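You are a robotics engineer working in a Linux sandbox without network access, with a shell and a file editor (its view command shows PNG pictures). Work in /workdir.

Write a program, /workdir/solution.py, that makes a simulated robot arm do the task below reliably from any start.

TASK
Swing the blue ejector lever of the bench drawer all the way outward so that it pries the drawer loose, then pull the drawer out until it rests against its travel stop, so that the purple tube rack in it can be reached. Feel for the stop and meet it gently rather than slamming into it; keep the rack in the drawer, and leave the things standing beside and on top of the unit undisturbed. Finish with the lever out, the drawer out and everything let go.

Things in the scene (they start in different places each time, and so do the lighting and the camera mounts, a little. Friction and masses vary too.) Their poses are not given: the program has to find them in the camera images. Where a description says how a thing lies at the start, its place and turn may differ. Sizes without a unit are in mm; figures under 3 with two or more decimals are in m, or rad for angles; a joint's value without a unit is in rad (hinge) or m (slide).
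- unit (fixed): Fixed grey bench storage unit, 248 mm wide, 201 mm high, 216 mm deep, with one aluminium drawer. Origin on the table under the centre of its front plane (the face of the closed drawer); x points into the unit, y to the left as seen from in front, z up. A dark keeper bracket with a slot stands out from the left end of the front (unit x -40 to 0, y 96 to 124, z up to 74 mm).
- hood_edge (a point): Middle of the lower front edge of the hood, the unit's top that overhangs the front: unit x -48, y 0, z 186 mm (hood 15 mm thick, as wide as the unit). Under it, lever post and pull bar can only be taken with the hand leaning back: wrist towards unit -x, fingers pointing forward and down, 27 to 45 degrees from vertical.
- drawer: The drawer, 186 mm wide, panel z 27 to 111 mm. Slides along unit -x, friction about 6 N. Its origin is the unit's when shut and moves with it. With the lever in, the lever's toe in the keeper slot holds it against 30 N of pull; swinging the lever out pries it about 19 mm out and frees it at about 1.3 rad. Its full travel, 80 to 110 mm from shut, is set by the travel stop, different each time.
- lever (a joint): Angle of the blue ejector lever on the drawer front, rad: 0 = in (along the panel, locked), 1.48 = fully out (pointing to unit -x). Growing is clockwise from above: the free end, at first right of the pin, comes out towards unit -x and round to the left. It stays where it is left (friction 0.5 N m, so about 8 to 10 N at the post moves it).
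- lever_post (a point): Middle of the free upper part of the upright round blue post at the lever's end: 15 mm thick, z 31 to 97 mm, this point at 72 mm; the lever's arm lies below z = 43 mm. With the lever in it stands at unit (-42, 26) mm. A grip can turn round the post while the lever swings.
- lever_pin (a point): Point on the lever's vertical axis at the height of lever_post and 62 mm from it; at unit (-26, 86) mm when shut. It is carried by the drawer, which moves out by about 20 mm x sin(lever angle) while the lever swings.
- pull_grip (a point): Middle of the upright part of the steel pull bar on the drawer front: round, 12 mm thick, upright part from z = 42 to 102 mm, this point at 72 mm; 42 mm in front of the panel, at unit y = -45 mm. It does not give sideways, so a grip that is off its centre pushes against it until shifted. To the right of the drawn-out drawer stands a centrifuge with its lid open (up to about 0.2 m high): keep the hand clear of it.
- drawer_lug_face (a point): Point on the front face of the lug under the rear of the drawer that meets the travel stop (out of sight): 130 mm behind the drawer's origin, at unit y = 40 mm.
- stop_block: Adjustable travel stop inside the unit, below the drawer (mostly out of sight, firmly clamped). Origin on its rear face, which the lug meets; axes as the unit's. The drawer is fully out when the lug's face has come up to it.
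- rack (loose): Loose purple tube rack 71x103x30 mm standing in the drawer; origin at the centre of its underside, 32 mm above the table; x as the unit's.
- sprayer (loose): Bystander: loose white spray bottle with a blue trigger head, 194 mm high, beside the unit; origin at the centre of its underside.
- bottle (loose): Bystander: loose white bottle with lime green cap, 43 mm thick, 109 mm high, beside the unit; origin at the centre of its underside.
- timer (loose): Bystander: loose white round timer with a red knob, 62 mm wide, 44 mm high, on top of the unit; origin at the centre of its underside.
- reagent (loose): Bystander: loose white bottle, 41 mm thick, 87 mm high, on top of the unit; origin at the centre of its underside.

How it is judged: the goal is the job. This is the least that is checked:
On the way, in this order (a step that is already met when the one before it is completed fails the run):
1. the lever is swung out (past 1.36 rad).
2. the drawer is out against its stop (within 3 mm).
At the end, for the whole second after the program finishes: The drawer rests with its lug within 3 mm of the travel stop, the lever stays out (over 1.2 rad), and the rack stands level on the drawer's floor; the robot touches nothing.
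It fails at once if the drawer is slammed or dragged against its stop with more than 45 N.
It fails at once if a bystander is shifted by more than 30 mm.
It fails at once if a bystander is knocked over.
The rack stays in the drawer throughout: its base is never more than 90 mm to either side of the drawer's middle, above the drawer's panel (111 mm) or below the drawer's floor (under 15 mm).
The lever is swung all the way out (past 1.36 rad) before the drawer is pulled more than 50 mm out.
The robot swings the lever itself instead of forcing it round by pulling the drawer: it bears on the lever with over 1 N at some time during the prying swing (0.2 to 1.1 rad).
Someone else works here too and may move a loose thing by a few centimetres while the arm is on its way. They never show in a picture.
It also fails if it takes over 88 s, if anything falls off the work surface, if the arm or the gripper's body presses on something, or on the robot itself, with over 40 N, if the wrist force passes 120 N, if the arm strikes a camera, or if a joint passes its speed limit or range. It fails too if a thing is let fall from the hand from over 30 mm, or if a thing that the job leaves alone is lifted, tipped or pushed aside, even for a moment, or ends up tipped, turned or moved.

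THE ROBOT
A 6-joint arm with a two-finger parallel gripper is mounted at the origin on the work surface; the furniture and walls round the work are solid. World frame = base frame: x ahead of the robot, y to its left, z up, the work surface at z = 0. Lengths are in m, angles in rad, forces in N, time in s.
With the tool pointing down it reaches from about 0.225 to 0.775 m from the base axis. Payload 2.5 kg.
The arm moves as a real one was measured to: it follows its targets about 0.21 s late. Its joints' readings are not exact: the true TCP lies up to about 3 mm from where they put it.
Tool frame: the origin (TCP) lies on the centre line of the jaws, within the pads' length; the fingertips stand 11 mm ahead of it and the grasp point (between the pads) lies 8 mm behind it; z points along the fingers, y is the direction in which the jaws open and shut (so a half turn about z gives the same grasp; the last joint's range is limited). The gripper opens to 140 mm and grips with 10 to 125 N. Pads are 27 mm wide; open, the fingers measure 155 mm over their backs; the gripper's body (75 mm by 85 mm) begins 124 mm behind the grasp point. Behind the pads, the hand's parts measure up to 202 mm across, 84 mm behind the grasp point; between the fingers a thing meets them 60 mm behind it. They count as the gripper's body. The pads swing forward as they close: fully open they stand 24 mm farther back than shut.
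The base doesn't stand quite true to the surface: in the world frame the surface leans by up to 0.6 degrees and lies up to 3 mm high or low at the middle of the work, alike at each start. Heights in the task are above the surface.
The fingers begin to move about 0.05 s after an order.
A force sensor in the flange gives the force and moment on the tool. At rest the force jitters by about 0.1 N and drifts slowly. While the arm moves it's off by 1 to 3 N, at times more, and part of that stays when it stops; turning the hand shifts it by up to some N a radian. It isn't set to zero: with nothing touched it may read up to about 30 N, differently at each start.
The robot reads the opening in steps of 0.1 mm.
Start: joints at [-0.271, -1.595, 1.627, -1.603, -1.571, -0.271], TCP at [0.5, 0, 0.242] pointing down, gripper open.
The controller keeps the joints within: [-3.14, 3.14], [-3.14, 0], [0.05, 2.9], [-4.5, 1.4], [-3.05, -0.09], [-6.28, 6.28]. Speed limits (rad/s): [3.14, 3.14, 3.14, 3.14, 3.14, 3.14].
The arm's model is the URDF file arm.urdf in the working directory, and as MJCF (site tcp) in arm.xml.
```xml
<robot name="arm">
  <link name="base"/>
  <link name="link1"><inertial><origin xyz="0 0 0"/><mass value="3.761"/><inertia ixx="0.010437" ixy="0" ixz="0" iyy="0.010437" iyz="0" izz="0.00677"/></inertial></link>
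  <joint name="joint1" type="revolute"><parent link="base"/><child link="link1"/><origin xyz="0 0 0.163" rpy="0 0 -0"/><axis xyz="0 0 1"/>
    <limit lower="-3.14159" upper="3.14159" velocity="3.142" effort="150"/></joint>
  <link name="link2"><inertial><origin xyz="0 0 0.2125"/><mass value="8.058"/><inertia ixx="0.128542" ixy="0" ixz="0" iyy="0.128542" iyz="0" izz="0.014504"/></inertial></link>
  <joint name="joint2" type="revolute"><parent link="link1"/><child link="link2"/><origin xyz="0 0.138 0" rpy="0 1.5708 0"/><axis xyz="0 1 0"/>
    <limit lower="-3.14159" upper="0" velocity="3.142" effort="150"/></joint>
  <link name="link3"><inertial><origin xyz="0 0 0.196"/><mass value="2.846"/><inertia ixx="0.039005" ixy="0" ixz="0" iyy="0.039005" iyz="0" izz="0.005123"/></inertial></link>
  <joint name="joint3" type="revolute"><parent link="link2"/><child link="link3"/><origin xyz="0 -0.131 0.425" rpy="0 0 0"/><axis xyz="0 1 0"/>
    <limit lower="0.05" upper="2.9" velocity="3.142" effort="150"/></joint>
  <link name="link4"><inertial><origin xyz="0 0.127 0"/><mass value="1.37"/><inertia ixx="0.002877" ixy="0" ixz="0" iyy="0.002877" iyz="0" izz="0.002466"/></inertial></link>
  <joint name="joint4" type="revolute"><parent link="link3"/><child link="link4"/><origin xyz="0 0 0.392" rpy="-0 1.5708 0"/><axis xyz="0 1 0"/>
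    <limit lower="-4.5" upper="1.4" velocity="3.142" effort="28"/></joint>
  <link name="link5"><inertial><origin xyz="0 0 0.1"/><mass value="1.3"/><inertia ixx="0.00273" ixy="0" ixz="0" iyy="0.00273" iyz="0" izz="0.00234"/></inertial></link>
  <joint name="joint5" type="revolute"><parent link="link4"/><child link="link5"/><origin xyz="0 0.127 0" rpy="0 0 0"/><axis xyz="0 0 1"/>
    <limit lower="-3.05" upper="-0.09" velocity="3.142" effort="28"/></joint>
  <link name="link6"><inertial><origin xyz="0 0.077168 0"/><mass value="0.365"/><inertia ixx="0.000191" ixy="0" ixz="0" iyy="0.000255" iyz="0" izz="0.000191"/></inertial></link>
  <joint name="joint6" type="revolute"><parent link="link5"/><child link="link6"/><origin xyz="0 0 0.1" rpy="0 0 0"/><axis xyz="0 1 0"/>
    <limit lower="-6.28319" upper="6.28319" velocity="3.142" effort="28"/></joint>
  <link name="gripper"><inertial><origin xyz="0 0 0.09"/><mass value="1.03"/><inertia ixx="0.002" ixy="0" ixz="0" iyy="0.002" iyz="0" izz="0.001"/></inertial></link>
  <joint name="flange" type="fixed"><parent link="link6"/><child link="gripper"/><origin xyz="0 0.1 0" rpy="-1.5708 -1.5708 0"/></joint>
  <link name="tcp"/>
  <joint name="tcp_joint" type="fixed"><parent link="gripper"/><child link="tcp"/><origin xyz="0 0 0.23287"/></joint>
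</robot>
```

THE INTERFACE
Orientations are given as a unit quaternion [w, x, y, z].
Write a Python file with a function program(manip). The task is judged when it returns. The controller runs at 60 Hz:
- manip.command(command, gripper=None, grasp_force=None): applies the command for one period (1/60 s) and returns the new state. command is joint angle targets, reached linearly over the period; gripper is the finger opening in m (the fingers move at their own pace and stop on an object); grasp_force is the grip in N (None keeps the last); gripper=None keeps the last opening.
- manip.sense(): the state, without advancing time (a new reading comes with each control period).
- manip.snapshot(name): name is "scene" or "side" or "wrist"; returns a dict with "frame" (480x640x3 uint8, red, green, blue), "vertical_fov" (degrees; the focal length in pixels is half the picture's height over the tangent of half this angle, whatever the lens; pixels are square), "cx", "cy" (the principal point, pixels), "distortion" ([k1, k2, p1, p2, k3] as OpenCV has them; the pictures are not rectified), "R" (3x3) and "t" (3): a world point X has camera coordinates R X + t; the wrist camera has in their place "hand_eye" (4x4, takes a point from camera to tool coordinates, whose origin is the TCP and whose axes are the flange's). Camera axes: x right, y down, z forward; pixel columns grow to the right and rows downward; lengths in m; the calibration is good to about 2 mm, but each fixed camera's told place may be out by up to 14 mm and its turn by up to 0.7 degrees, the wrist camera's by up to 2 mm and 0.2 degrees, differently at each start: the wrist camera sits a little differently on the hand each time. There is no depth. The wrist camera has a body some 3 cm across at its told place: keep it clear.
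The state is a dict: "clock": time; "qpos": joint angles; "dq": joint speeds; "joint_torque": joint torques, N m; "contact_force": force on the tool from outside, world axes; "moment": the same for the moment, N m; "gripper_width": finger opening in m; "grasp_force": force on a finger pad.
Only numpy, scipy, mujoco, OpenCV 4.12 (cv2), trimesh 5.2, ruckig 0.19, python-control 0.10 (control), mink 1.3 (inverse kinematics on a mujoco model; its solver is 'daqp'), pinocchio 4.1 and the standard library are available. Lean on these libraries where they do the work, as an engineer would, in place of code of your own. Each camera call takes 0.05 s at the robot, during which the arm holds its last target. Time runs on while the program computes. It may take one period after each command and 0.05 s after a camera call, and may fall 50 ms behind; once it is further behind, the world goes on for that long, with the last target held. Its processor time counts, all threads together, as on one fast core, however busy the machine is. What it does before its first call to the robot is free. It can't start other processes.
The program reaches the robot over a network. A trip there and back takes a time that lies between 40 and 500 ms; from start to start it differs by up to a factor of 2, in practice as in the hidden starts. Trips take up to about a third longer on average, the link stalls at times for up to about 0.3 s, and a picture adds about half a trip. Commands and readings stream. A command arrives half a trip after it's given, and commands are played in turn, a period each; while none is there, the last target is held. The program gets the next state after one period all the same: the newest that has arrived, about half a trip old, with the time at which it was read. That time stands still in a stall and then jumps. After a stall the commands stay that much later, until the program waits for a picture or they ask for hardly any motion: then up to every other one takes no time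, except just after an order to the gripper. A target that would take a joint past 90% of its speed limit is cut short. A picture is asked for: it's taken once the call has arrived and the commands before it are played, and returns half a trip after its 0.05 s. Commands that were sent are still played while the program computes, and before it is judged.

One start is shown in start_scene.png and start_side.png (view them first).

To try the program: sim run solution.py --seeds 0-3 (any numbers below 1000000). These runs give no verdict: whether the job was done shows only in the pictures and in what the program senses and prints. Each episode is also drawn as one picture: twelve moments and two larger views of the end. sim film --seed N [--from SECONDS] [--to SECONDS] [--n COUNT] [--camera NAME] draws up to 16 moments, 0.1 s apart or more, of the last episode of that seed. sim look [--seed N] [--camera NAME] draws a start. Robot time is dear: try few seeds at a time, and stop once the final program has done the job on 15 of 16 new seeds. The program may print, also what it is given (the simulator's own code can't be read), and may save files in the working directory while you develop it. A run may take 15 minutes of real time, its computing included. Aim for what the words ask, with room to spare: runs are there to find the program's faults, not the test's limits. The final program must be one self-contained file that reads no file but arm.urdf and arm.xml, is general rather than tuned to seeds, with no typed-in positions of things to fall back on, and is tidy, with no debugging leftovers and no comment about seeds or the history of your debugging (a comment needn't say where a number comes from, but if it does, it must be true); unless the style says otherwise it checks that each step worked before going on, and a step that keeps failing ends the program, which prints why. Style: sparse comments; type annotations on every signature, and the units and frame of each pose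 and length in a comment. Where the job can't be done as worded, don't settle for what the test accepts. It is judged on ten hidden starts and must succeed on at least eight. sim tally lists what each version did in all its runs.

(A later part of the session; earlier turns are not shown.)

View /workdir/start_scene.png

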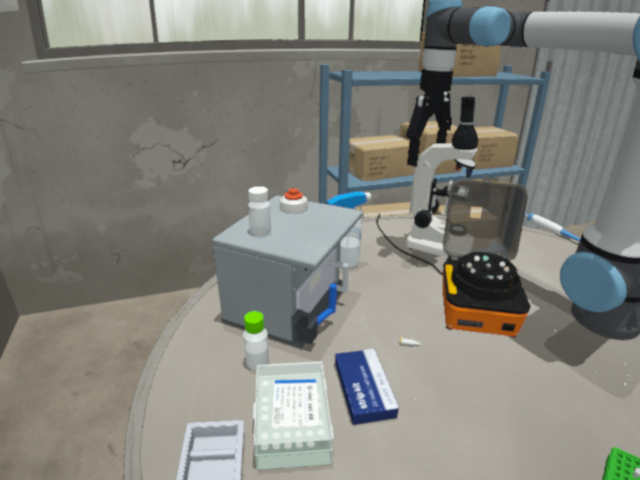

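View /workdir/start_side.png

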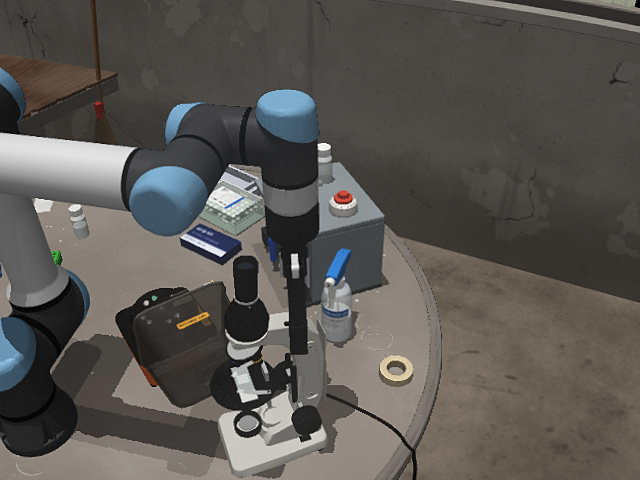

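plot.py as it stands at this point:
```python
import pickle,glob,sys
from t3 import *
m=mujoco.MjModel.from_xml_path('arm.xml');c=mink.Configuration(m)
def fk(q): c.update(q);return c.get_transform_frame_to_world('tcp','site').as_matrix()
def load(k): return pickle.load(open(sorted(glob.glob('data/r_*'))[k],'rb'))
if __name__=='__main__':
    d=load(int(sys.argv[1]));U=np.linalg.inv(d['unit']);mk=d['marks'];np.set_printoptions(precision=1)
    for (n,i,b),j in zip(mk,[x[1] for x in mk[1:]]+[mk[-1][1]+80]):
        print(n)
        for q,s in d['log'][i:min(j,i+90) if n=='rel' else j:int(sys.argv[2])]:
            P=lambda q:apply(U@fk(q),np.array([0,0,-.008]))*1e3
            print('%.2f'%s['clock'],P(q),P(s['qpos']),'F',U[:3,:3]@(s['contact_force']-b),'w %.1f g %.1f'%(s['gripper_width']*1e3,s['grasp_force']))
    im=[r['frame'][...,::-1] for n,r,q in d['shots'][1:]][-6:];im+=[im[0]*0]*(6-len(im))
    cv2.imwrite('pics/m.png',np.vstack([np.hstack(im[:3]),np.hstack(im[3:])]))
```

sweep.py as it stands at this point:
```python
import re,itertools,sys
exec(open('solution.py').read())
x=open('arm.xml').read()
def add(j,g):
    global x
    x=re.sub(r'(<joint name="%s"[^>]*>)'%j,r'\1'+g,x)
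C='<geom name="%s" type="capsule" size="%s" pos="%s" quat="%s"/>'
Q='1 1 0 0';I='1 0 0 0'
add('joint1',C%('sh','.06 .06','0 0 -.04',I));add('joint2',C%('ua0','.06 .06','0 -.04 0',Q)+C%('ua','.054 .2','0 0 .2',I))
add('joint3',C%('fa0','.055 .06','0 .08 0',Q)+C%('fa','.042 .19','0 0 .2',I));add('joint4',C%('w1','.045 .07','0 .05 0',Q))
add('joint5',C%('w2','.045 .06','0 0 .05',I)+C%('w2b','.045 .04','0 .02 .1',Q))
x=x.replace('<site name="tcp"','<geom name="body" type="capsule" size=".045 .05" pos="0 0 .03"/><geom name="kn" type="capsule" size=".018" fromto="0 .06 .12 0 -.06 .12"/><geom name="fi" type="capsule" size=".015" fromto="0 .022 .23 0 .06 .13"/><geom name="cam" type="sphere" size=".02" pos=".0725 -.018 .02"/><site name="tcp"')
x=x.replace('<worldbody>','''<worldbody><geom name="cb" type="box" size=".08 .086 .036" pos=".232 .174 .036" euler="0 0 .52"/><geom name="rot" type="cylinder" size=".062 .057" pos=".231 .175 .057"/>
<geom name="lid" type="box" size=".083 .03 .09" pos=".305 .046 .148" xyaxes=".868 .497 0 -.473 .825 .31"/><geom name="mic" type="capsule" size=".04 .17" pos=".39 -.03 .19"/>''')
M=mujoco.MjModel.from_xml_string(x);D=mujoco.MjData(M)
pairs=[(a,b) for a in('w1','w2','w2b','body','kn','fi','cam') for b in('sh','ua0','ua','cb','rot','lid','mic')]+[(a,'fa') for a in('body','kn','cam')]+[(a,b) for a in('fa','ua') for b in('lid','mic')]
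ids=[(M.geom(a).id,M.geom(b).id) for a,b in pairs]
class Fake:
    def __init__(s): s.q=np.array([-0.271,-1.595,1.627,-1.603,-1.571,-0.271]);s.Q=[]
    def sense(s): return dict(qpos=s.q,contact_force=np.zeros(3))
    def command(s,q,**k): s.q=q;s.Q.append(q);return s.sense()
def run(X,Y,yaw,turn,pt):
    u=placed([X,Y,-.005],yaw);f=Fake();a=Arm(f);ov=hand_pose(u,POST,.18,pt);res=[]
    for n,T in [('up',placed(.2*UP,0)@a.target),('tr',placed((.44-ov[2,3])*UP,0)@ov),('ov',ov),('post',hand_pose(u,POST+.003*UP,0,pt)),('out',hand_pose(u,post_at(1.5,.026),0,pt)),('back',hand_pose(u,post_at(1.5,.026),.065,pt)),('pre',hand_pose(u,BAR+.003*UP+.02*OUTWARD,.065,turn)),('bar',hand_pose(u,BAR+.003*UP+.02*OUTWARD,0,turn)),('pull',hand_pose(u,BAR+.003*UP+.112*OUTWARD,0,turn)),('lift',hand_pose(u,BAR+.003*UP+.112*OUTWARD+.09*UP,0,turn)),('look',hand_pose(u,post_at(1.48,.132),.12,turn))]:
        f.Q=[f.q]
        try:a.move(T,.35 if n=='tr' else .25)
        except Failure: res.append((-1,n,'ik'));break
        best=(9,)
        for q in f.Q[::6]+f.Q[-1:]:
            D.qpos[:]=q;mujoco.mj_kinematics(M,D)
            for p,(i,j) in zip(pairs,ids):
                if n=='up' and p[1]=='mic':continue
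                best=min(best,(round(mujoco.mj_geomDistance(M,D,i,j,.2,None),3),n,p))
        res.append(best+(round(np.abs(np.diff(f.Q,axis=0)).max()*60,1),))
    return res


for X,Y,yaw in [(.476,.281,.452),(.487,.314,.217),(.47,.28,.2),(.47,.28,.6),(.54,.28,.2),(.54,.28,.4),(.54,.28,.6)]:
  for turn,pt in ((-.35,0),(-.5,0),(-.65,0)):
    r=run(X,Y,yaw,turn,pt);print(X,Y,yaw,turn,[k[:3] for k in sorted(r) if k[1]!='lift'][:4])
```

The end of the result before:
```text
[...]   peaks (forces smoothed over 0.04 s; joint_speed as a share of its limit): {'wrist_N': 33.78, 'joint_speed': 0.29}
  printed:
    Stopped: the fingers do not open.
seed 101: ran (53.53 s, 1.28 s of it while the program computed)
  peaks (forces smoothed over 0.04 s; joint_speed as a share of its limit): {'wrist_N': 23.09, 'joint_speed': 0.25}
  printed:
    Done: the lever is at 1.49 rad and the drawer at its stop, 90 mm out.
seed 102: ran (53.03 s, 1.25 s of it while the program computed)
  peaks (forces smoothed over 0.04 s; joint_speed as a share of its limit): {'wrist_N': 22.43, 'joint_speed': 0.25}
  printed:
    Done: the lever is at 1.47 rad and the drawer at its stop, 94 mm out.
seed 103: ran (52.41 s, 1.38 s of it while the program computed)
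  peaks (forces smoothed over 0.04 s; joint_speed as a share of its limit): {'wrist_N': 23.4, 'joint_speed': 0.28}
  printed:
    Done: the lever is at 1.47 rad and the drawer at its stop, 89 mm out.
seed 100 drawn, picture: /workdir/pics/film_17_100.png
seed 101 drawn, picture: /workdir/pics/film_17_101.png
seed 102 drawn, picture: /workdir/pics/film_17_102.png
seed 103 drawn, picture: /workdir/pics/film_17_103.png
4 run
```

```bash
cd /workdir; cat solution.py dev.py > try.py; sim run try.py --seeds 100; cat > t9.py <<'E'
from plot import *
d=load(-1);U=np.linalg.inv(d['unit']);np.set_printoptions(precision=1)
n,i,bias=d['marks'][-1]
for q,s in d['log'][i-90:i+220:6]:
    P=lambda q:apply(U@fk(q),np.array([0,0,-.008]))*1e3
    print('%.2f'%s['clock'],P(q),P(s['qpos']),'F',U[:3,:3]@(s['contact_force']-bias),'w %.1f g %.1f'%(s['gripper_width']*1e3,s['grasp_force']))
E
python t9.py
```

View /workdir/pics/film_17_100.png

```text
seed 100: ran (60.1 s, 1.23 s of it while the program computed)
  peaks (forces smoothed over 0.04 s; joint_speed as a share of its limit): {'wrist_N': 33.78, 'joint_speed': 0.29}
  printed:
    find_unit 0.57 [ 0.4788  0.3179 -0.      0.2639]
    refine_unit 0.93 [ 0.4597  0.3255 -0.005   0.2222]
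    refine_unit 0.89 [ 0.4595  0.3253 -0.0048  0.2216]
    read_lever [0.008  0.0011]
       take t 13.6 pos 0.0080 peak 11.2 w 14.3 drag 0.0 [0. 0. 0.]
       advance t 21.4 pos 1.4200 peak 13.9 w 14.0 drag 10.8 [ 0.8  0.8 -0.2]
       feel_for_stop t 25.0 pos 1.5413 peak 23.6 w 14.0 drag 10.8 [1.2 0.8 0.7]
       let_go t 26.9 pos 1.5413 peak 23.2 w 45.0 drag 10.8 [1.2 0.8 0.7]
    read_lever [1.464  0.0188]
       take t 32.9 pos 0.0188 peak 19.9 w 11.5 drag 0.0 [0. 0. 0.]
       advance t 36.4 pos 0.0730 peak 17.3 w 11.5 drag 6.4 [ 0.   2.1 -0.5]
       feel_for_stop t 55.2 pos 0.1095 peak 18.6 w 11.2 drag 6.2 [ 0.   1.9 -0.8]
       let_go t 58.6 pos 0.1095 peak 33.5 w 23.6 drag 6.2 [ 0.   1.9 -0.8]
    Stopped: the fingers do not open.
seed 100 drawn, picture: /workdir/pics/film_18_100.png
1 run
53.68 [-149.6  -43.1   74.5] [-148.3  -43.1   75. ] F [ 6.1 -0.2 -0.1] w 11.5 g 10.7
53.78 [-149.8  -43.1   74.5] [-148.4  -43.1   75. ] F [ 6.4 -0.1  0.2] w 11.5 g 10.7
53.88 [-150.   -43.1   74.5] [-148.6  -43.1   75. ] F [ 6.3 -0.1 -0.1] w 11.5 g 10.7
53.98 [-150.2  -43.1   74.5] [-148.9  -43.1   75. ] F [ 6.5 -0.3 -0. ] w 11.5 g 10.7
54.08 [-150.4  -43.1   74.5] [-149.   -43.1   75. ] F [ 6.9 -0.4 -0.5] w 11.5 g 10.9
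54.18 [-150.6  -43.1   74.5] [-149.2  -43.1   75. ] F [ 7.3 -0.  -0.8] w 11.5 g 11.1
54.28 [-150.8  -43.1   74.5] [-149.4  -43.1   75. ] F [ 8.4  0.1 -1.2] w 11.5 g 11.3
54.38 [-151.   -43.1   74.5] [-149.6  -43.1   75. ] F [ 9.2 -0.1 -1.5] w 11.3 g 11.7
54.48 [-151.2  -43.1   74.4] [-149.8  -43.1   75.1] F [10.2  0.  -2.1] w 11.3 g 12.1
54.58 [-151.4  -43.1   74.4] [-149.9  -43.1   75.1] F [11.9  0.1 -2.8] w 11.3 g 12.6
54.67 [-151.5  -43.1   74.4] [-150.1  -43.1   75.1] F [12.7  0.6 -3.1] w 11.3 g 13.1
54.67 [-151.5  -43.1   74.4] [-150.1  -43.1   75.1] F [12.7  0.6 -3.1] w 11.3 g 13.1
54.88 [-151.5  -43.1   74.4] [-150.4  -43.    75.1] F [16.5  0.8 -4.5] w 11.2 g 14.3
54.98 [-151.5  -43.1   74.3] [-150.5  -43.    75.1] F [17.3  0.5 -5.1] w 11.2 g 14.6
55.08 [-151.5  -43.1   74.3] [-150.6  -43.    75.1] F [16.8  1.1 -4.5] w 11.2 g 15.1
55.18 [-151.5  -43.1   74.2] [-150.6  -43.    75.1] F [17.   1.  -4.2] w 11.2 g 15.2
55.28 [-151.5  -43.1   74.2] [-150.6  -43.    75.1] F [16.5  1.2 -3.7] w 11.2 g 15.1
55.38 [-151.5  -43.1   74.2] [-150.6  -43.    75.1] F [15.6  1.  -3. ] w 11.2 g 15.2
55.48 [-151.5  -43.1   74.2] [-150.5  -42.8   75.3] F [14.2  6.6  5.1] w 12.8 g 0.8
55.58 [-151.5  -43.1   74.2] [-149.4  -42.2   76.5] F [17.9  9.7 13.1] w 18.0 g 0.0
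55.67 [-151.5  -43.1   74.2] [-148.7  -41.7   77.3] F [22.7 15.3 14.9] w 21.7 g 0.0
55.78 [-151.5  -43.1   74.2] [-148.5  -41.6   77.7] F [24.9 14.  15.3] w 23.0 g 0.0
55.88 [-151.5  -43.1   74.2] [-148.4  -41.7   77.7] F [25.4 13.3 15.1] w 23.4 g 0.0
55.98 [-151.5  -43.1   74.2] [-148.4  -41.7   77.8] F [26.  13.4 15.6] w 23.5 g 0.0
56.08 [-151.5  -43.1   74.2] [-148.3  -41.7   77.8] F [26.  13.5 15.7] w 23.6 g 0.0
56.18 [-151.5  -43.1   74.2] [-148.3  -41.7   77.8] F [26.1 13.  15.8] w 23.6 g 0.0
56.28 [-151.5  -43.1   74.2] [-148.3  -41.7   77.9] F [26.  13.  15.7] w 23.6 g 0.0
56.38 [-151.5  -43.1   74.2] [-148.3  -41.7   77.8] F [25.9 13.2 15.8] w 23.6 g 0.0
56.48 [-151.5  -43.1   74.2] [-148.3  -41.7   77.8] F [25.9 13.3 15.7] w 23.6 g 0.0
56.58 [-151.5  -43.1   74.2] [-148.3  -41.7   77.8] F [26.  13.5 15.6] w 23.6 g 0.0
56.67 [-151.5  -43.1   74.2] [-148.3  -41.7   77.8] F [26.2 13.5 15.7] w 23.6 g 0.0
56.78 [-151.5  -43.1   74.2] [-148.3  -41.7   77.8] F [25.9 13.4 15.6] w 23.6 g 0.0
56.88 [-151.5  -43.1   74.2] [-148.3  -41.7   77.8] F [26.1 13.2 15.4] w 23.6 g 0.0
56.98 [-151.5  -43.1   74.2] [-148.3  -41.7   77.8] F [26.1 13.5 15.6] w 23.6 g 0.0
57.08 [-151.5  -43.1   74.2] [-148.3  -41.7   77.9] F [25.9 13.4 15.7] w 23.6 g 0.0
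57.17 [-151.5  -43.1   74.2] [-148.3  -41.7   77.8] F [26.  13.2 15.6] w 23.6 g 0.0
57.27 [-151.5  -43.1   74.2] [-148.3  -41.7   77.8] F [26.1 13.4 15.5] w 23.6 g 0.0
57.38 [-151.5  -43.1   74.2] [-148.3  -41.7   77.8] F [26.1 13.5 15.6] w 23.6 g 0.0
57.48 [-151.5  -43.1   74.2] [-148.3  -41.7   77.8] F [26.3 13.3 15.4] w 23.6 g 0.0
57.58 [-151.5  -43.1   74.2] [-148.3  -41.7   77.8] F [26.1 13.3 15.5] w 23.6 g 0.0
57.68 [-151.5  -43.1   74.2] [-148.3  -41.7   77.8] F [26.2 13.4 15.6] w 23.6 g 0.0
57.78 [-151.5  -43.1   74.2] [-148.3  -41.7   77.9] F [26.2 13.5 15.6] w 23.6 g 0.0
57.88 [-151.5  -43.1   74.2] [-148.3  -41.7   77.9] F [26.1 13.3 15.6] w 23.6 g 0.0
57.98 [-151.5  -43.1   74.2] [-148.3  -41.7   77.8] F [26.3 13.2 15.6] w 23.6 g 0.0
58.08 [-151.5  -43.1   74.2] [-148.3  -41.7   77.8] F [25.9 13.3 15.6] w 23.6 g 0.0
58.18 [-151.5  -43.1   74.2] [-148.3  -41.7   77.8] F [26.1 13.4 15.6] w 23.6 g 0.0
58.27 [-151.5  -43.1   74.2] [-148.3  -41.7   77.8] F [26.  13.3 15.5] w 23.6 g 0.0
58.38 [-151.5  -43.1   74.2] [-148.3  -41.7   77.8] F [26.2 13.4 15.4] w 23.6 g 0.0
58.48 [-151.5  -43.1   74.2] [-148.3  -41.7   77.8] F [26.2 13.3 15.5] w 23.6 g 0.0
58.58 [-151.5  -43.1   74.2] [-148.3  -41.7   77.9] F [26.1 13.5 15.8] w 23.6 g 0.0
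```

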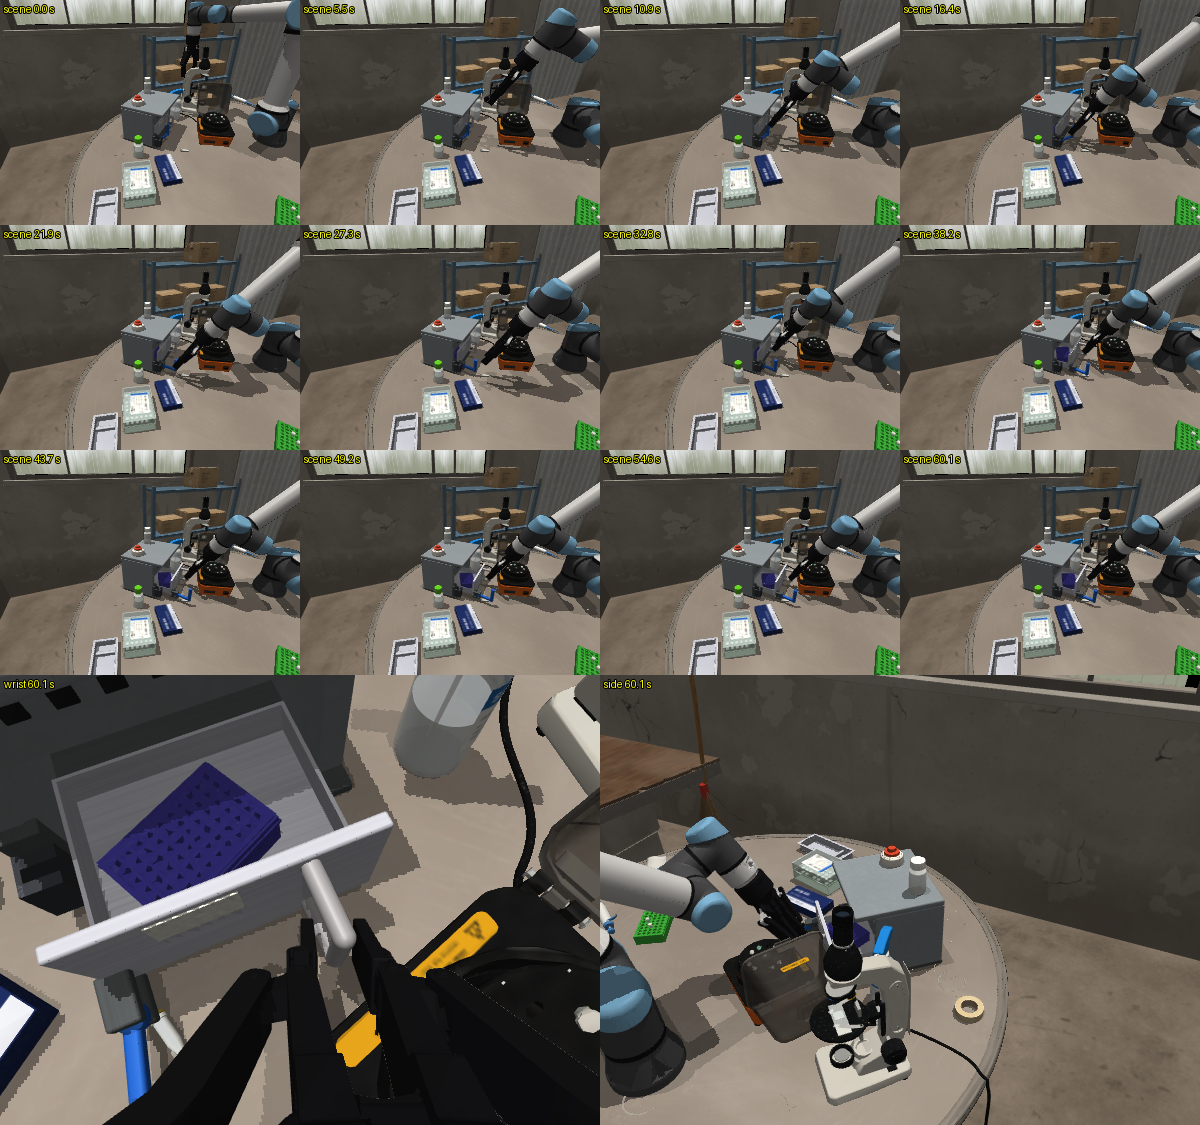

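```bash
cd /workdir; cat > sweep2.py <<'E'
s=open('sweep.py').read();s=s[:s.index("def run(")]
s=s.replace('<geom name="kn" type="capsule" size=".018" fromto="0 .06 .12 0 -.06 .12"/><geom name="fi" type="capsule" size=".015" fromto="0 .022 .23 0 .06 .13"/>','<geom name="kn" type="capsule" size=".02" fromto="0 .048 .09 0 -.048 .09"/><geom name="fi" type="capsule" size=".016" fromto="0 .034 .163 0 .052 .09"/><geom name="pad" type="capsule" size=".013" fromto="0 .008 .232 0 .014 .17"/>')
s=s.replace("'kn','fi','cam') for b in('sh'","'kn','fi','pad','cam') for b in('sh'")
exec(s)
def dist(X,Y,yaw,trav,le,turn,z):
    global LEAN
    LEAN=np.radians(le);u=placed([X,Y,-.005],yaw);f=Fake();a=Arm(f);best=(9,)
    a.move(hand_pose(u,BAR,.2,turn),1.)
    for t in np.linspace(.02,trav,4):
        a.move(hand_pose(u,BAR+t*OUTWARD+(z-.072)*UP,0,turn),1.)
        D.qpos[:]=f.q;mujoco.mj_kinematics(M,D)
        for p,(i,j) in zip(pairs,ids): best=min(best,(round(1e3*mujoco.mj_geomDistance(M,D,i,j,.2,None)),'-'.join(p)))
    return '%3d %-9s'%best
opts=[(30,-.4,.075),(20,0,.086),(15,0,.088),(15,0,.095),(5,0,.1)]
print(opts)
print('s100',[dist(.4595,.3253,.2216,.109,*o) for o in opts]);print('s22 ',[dist(.476,.281,.452,.095,*o) for o in opts])
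for c in itertools.product((.455,.5,.55),(.28,.32),(.15,.4,.6)): print(c,*[dist(*c,.11,*o) for o in opts])
E
python sweep2.py
```

```text
[(30, -0.4, 0.075), (20, 0, 0.086), (15, 0, 0.088), (15, 0, 0.095), (5, 0, 0.1)]
Traceback (most recent call last):
  File "/workdir/sweep2.py", line 16, in <module>
    print('s100',[dist(.4595,.3253,.2216,.109,*o) for o in opts]);print('s22 ',[dist(.476,.281,.452,.095,*o) for o in opts])
                  ~~~~^^^^^^^^^^^^^^^^^^^^^^^^^^^
  File "/workdir/sweep2.py", line 13, in dist
    return '%3d %-9s'%best
           ~~~~~~~~~~^~~~~
TypeError: not enough arguments for format string
```

```bash
cd /workdir; sed -i "s/best=(9,)/best=(999,'')/" sweep2.py; python sweep2.py
```

```text
[(30, -0.4, 0.075), (20, 0, 0.086), (15, 0, 0.088), (15, 0, 0.095), (5, 0, 0.1)]
s100 [' -3 fi-rot   ', ' 18 fi-rot   ', ' 21 pad-cb   ', ' 23 pad-cb   ', ' 24 pad-cb   ']
s22  [' 10 fi-lid   ', '  3 fi-lid   ', '  7 fi-lid   ', '  9 fi-lid   ', ' 15 w1-mic   ']
(0.455, 0.28, 0.15) -14 pad-rot    -5 pad-cb     -5 pad-cb      0 pad-cb      4 pad-cb   
(0.455, 0.28, 0.4)  -9 pad-cb     -2 pad-cb     -1 pad-cb      2 pad-cb      6 pad-cb   
(0.455, 0.28, 0.6)  -7 fi-lid    -15 fi-lid    -13 fi-lid    -11 fi-lid     -2 kn-lid   
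(0.455, 0.32, 0.15)  -5 fi-rot     13 fi-rot     14 pad-cb     16 pad-cb     17 pad-cb   
(0.455, 0.32, 0.4)  -3 fi-rot     17 pad-cb     18 pad-cb     20 pad-cb     20 pad-cb   
(0.455, 0.32, 0.6)  17 pad-cb     20 fi-lid     23 kn-lid     25 kn-lid     29 pad-cb   
(0.5, 0.28, 0.15)  11 fi-rot     31 pad-cb     32 pad-cb     34 pad-cb     24 w1-mic   
(0.5, 0.28, 0.4)   9 fi-lid      2 fi-lid      5 fi-lid      7 kn-lid      9 w1-mic   
(0.5, 0.28, 0.6) -16 fi-lid    -10 body-lid   -4 body-lid   -2 body-lid   -1 w1-mic   
(0.5, 0.32, 0.15)  23 fi-rot     44 fi-rot     51 fi-rot     53 pad-cb     50 w1-mic   
(0.5, 0.32, 0.4)  35 fi-rot     37 w1-mic     27 w1-mic     28 w1-mic     33 w1-mic   
(0.5, 0.32, 0.6)  15 fi-lid     15 w1-mic      7 w1-mic      8 w1-mic     18 w1-mic   
(0.55, 0.28, 0.15)  34 w1-lid     19 w1-mic      9 w1-mic     10 w1-mic     16 w1-mic   
(0.55, 0.28, 0.4)   7 fi-lid     -7 w1-mic    -17 w1-mic    -16 w1-mic     -3 w1-mic   
(0.55, 0.28, 0.6)  -4 body-lid  -29 w1-mic    -38 w1-mic    -35 w1-mic    -15 w1-mic   
(0.55, 0.32, 0.15)  52 w1-lid     40 w1-mic     36 w1-mic     37 w1-mic     45 w1-mic   
(0.55, 0.32, 0.4)  24 w1-lid      8 w1-mic      8 w1-mic      9 w1-mic     20 w1-mic   
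(0.55, 0.32, 0.6)  14 w1-lid    -17 w1-mic    -14 w1-mic    -13 w1-mic      2 w1-mic
```

```bash
cd /workdir; python - <<'E'
s=open('sweep2.py').read()
s=s.replace("turn,z):","turn,z,P=BAR):").replace("hand_pose(u,BAR","hand_pose(u,P")
s=s.replace("opts=[(30,-.4,.075),(20,0,.086),(15,0,.088),(15,0,.095),(5,0,.1)]","P=post_at(1.48,0);opts=[(22,-.3,.083),(18,-.45,.086),(30,0,.075,P),(30,-.5,.08,P),(15,-.3,.083,P),(15,-.6,.083,P)]")
open('sweep2.py','w').write(s)
E
python sweep2.py
```

```text
[(22, -0.3, 0.083), (18, -0.45, 0.086), (30, 0, 0.075, array([-0.0872036,  0.0964938,  0.072    ])), (30, -0.5, 0.08, array([-0.0872036,  0.0964938,  0.072    ])), (15, -0.3, 0.083, array([-0.0872036,  0.0964938,  0.072    ])), (15, -0.6, 0.083, array([-0.0872036,  0.0964938,  0.072    ]))]
s100 [' 10 fi-rot   ', ' 15 fi-rot   ', ' 59 fi-cb    ', ' 65 body-fa  ', ' 67 pad-cb   ', ' 68 pad-cb   ']
s22  ['  9 fi-lid   ', ' 13 fi-lid   ', ' -6 pad-cb   ', ' -7 pad-cb   ', ' -5 pad-cb   ', ' -7 pad-cb   ']
(0.455, 0.28, 0.15)  -8 pad-cb     -9 pad-cb     37 pad-cb     37 pad-cb     38 pad-cb     39 pad-cb   
(0.455, 0.28, 0.4)  -5 pad-cb     -5 pad-cb     -7 pad-cb     -7 pad-cb     -6 pad-cb     -6 pad-cb   
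(0.455, 0.28, 0.6)  -9 fi-lid     -4 fi-lid    -26 pad-rot   -16 pad-cb    -16 pad-rot   -14 pad-cb   
(0.455, 0.32, 0.15)   7 fi-rot     10 pad-cb     67 fi-cb      65 body-fa    77 pad-cb     78 pad-cb   
(0.455, 0.32, 0.4)  13 fi-rot     14 pad-cb     28 pad-cb     28 pad-cb     28 pad-cb     29 pad-cb   
(0.455, 0.32, 0.6)  23 pad-cb     23 pad-cb    -12 pad-cb    -11 pad-cb    -11 pad-cb    -11 pad-cb   
(0.5, 0.28, 0.15)  26 fi-rot     28 fi-rot     39 fi-cb      44 pad-cb     45 pad-cb     44 pad-cb   
(0.5, 0.28, 0.4)   8 fi-lid     12 fi-lid      3 pad-cb      2 pad-cb      5 pad-cb      3 pad-cb   
(0.5, 0.28, 0.6) -20 fi-lid    -14 fi-lid    -14 pad-rot   -13 pad-cb    -12 pad-cb    -14 pad-cb   
(0.5, 0.32, 0.15)  35 fi-rot     38 fi-rot     63 fi-cb      65 body-fa    78 fi-cb      80 body-fa  
(0.5, 0.32, 0.4)  46 fi-lid     51 fi-lid     25 pad-cb     27 pad-cb     29 pad-cb     28 pad-cb   
(0.5, 0.32, 0.6)  16 fi-lid     24 kn-lid      5 pad-cb      3 pad-cb      7 pad-cb      5 pad-cb   
(0.55, 0.28, 0.15)  41 w1-mic     40 w1-mic     62 fi-cb      63 fi-cb      77 fi-cb      75 fi-cb    
(0.55, 0.28, 0.4)   9 kn-lid     12 w1-mic     31 fi-rot     32 fi-rot     46 fi-rot     43 fi-rot   
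(0.55, 0.28, 0.6)  -8 w1-mic     -9 w1-mic     22 fi-rot      9 fi-rot     29 pad-cb     24 fi-rot   
(0.55, 0.32, 0.15)  66 w1-lid     72 w1-mic     77 body-fa    66 body-fa    83 body-fa    81 body-fa  
(0.55, 0.32, 0.4)  34 w1-mic     40 w1-mic     55 fi-cb      53 fi-cb      66 pad-cb     64 pad-cb   
(0.55, 0.32, 0.6)   8 w1-mic     14 w1-mic     36 fi-rot     30 fi-rot     49 fi-rot     44 fi-rot
```

```bash
cd /workdir; python - <<'E'
s=open('sweep2.py').read()
s=s.replace("(z-.072)*UP,0,turn)","(z-.072)*UP-short*np.array([np.cos(turn),np.sin(turn),0]),0,turn)")
s=s.replace("    LEAN=np.radians(le);","    LEAN=np.radians(le);short=max(0,.0135/np.cos(LEAN)-(.102-z)*np.tan(LEAN)-.0025);")
i=s.index("P=post_at");j=s.index("\n",i)
s=s[:i]+"opts=[(30,-.4,.075),(30,-.4,.09),(25,-.35,.09),(22,-.3,.09),(22,-.4,.092),(15,-.45,.094)]"+s[j:]
s=s.replace("for c in itertools.product((.455,.5,.55),(.28,.32),(.15,.4,.6))","for c in [(x,y,w) for x,y in ((.455,.3),(.45,.33),(.48,.28),(.5,.3),(.53,.33)) for w in (.15,.3,.45,.6)]")
s+='''
for le,turn,z in opts:
    LEAN=np.radians(le);short=max(0,.0135/np.cos(LEAN)-(.102-z)*np.tan(LEAN)-.0025)
    T=hand_pose(np.eye(4),BAR+.018*OUTWARD+(z-.072)*UP-short*np.array([np.cos(turn),np.sin(turn),0]),0,turn)
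    pts=np.array([[x,y*w,-.008-b] for b,x,w in [(b,.0135,.075) for b in np.arange(.06,.15,.005)]+[(b,.02,.045) for b in np.arange(.06,.15,.005)]+[(b,.0375,.0425) for b in np.arange(.124,.22,.005)] for y in(-1,1)]+[[.088,-.034,-.213]])
    p=apply(T,pts);print(le,turn,z,'short %.1f hood %.0f'%(short*1e3,1e3*np.linalg.norm(np.maximum(np.maximum(HOOD[0]-p,p-HOOD[1]),0),axis=1).min()))
'''
open('sweep2.py','w').write(s)
E
python sweep2.py
```

```text
[(30, -0.4, 0.075), (30, -0.4, 0.09), (25, -0.35, 0.09), (22, -0.3, 0.09), (22, -0.4, 0.092), (15, -0.45, 0.094)]
s100 [' -3 fi-rot   ', '  9 fi-rot   ', ' 12 fi-rot   ', ' 14 fi-rot   ', ' 14 pad-cb   ', ' 13 pad-cb   ']
s22  [' 10 fi-lid   ', ' 17 fi-lid   ', ' 14 fi-lid   ', ' 12 fi-lid   ', ' 17 fi-lid   ', ' 18 fi-lid   ']
(0.455, 0.3, 0.15)  -6 fi-rot      0 pad-cb     -1 pad-cb     -1 pad-cb     -1 pad-cb     -1 pad-cb   
(0.455, 0.3, 0.3)  -6 fi-rot     -3 pad-rot    -1 pad-cb     -1 pad-cb     -1 pad-cb     -1 pad-cb   
(0.455, 0.3, 0.45)   1 pad-cb      4 pad-cb      3 pad-cb      3 pad-cb      2 pad-cb      2 pad-cb   
(0.455, 0.3, 0.6)   8 pad-cb     11 pad-cb     10 pad-cb     10 pad-cb      9 pad-cb      8 pad-cb   
(0.45, 0.33, 0.15)  -2 fi-rot      9 pad-cb      9 pad-cb      8 pad-cb      8 pad-cb      7 pad-cb   
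(0.45, 0.33, 0.3)  -6 fi-rot      8 pad-rot     9 pad-cb      9 pad-cb      8 pad-cb      7 pad-cb   
(0.45, 0.33, 0.45)  -1 fi-rot      9 fi-rot     12 pad-rot    12 pad-cb     12 pad-cb     11 pad-cb   
(0.45, 0.33, 0.6)  17 pad-cb     20 pad-cb     20 pad-cb     20 pad-cb     19 pad-cb     18 pad-cb   
(0.48, 0.28, 0.15)  -5 fi-rot      9 fi-rot     10 pad-cb      9 pad-cb      9 pad-cb      8 pad-cb   
(0.48, 0.28, 0.3)   8 fi-rot     10 pad-cb     10 pad-cb     10 pad-cb      9 pad-cb      8 pad-cb   
(0.48, 0.28, 0.45)   9 fi-lid     14 pad-cb     13 fi-lid     10 fi-lid     13 pad-cb     12 pad-cb   
(0.48, 0.28, 0.6) -19 fi-lid    -12 fi-lid    -15 fi-lid    -16 fi-lid    -12 fi-lid    -11 fi-lid   
(0.5, 0.3, 0.15)  15 fi-rot     20 fi-rot     24 fi-rot     27 fi-rot     27 fi-rot     33 fi-rot   
(0.5, 0.3, 0.3)  24 fi-rot     27 fi-rot     33 fi-rot     35 pad-cb     35 fi-rot     34 pad-cb   
(0.5, 0.3, 0.45)  19 fi-lid     24 fi-lid     23 fi-lid     21 fi-lid     25 fi-lid     27 fi-lid   
(0.5, 0.3, 0.6)  -4 fi-lid      0 fi-lid      0 fi-lid     -2 fi-lid      3 fi-lid      8 fi-lid   
(0.53, 0.33, 0.15)  49 fi-rot     53 fi-rot     58 fi-rot     61 fi-rot     61 fi-rot     66 fi-rot   
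(0.53, 0.33, 0.3)  44 w1-lid     56 fi-rot     63 fi-rot     63 w1-mic     65 fi-rot     63 w1-mic   
(0.53, 0.33, 0.45)  27 w1-lid     41 w1-lid     49 fi-lid     44 w1-mic     52 w1-mic     46 w1-mic   
(0.53, 0.33, 0.6)  16 w1-lid     24 fi-lid     26 kn-lid     25 w1-mic     31 kn-lid     28 w1-mic   
30 -0.4 0.075 short 0.0 hood 23
30 -0.4 0.09 short 6.2 hood 22
25 -0.35 0.09 short 6.8 hood 19
22 -0.3 0.09 short 7.2 hood 19
22 -0.4 0.092 short 8.0 hood 11
15 -0.45 0.094 short 9.3 hood 0
```

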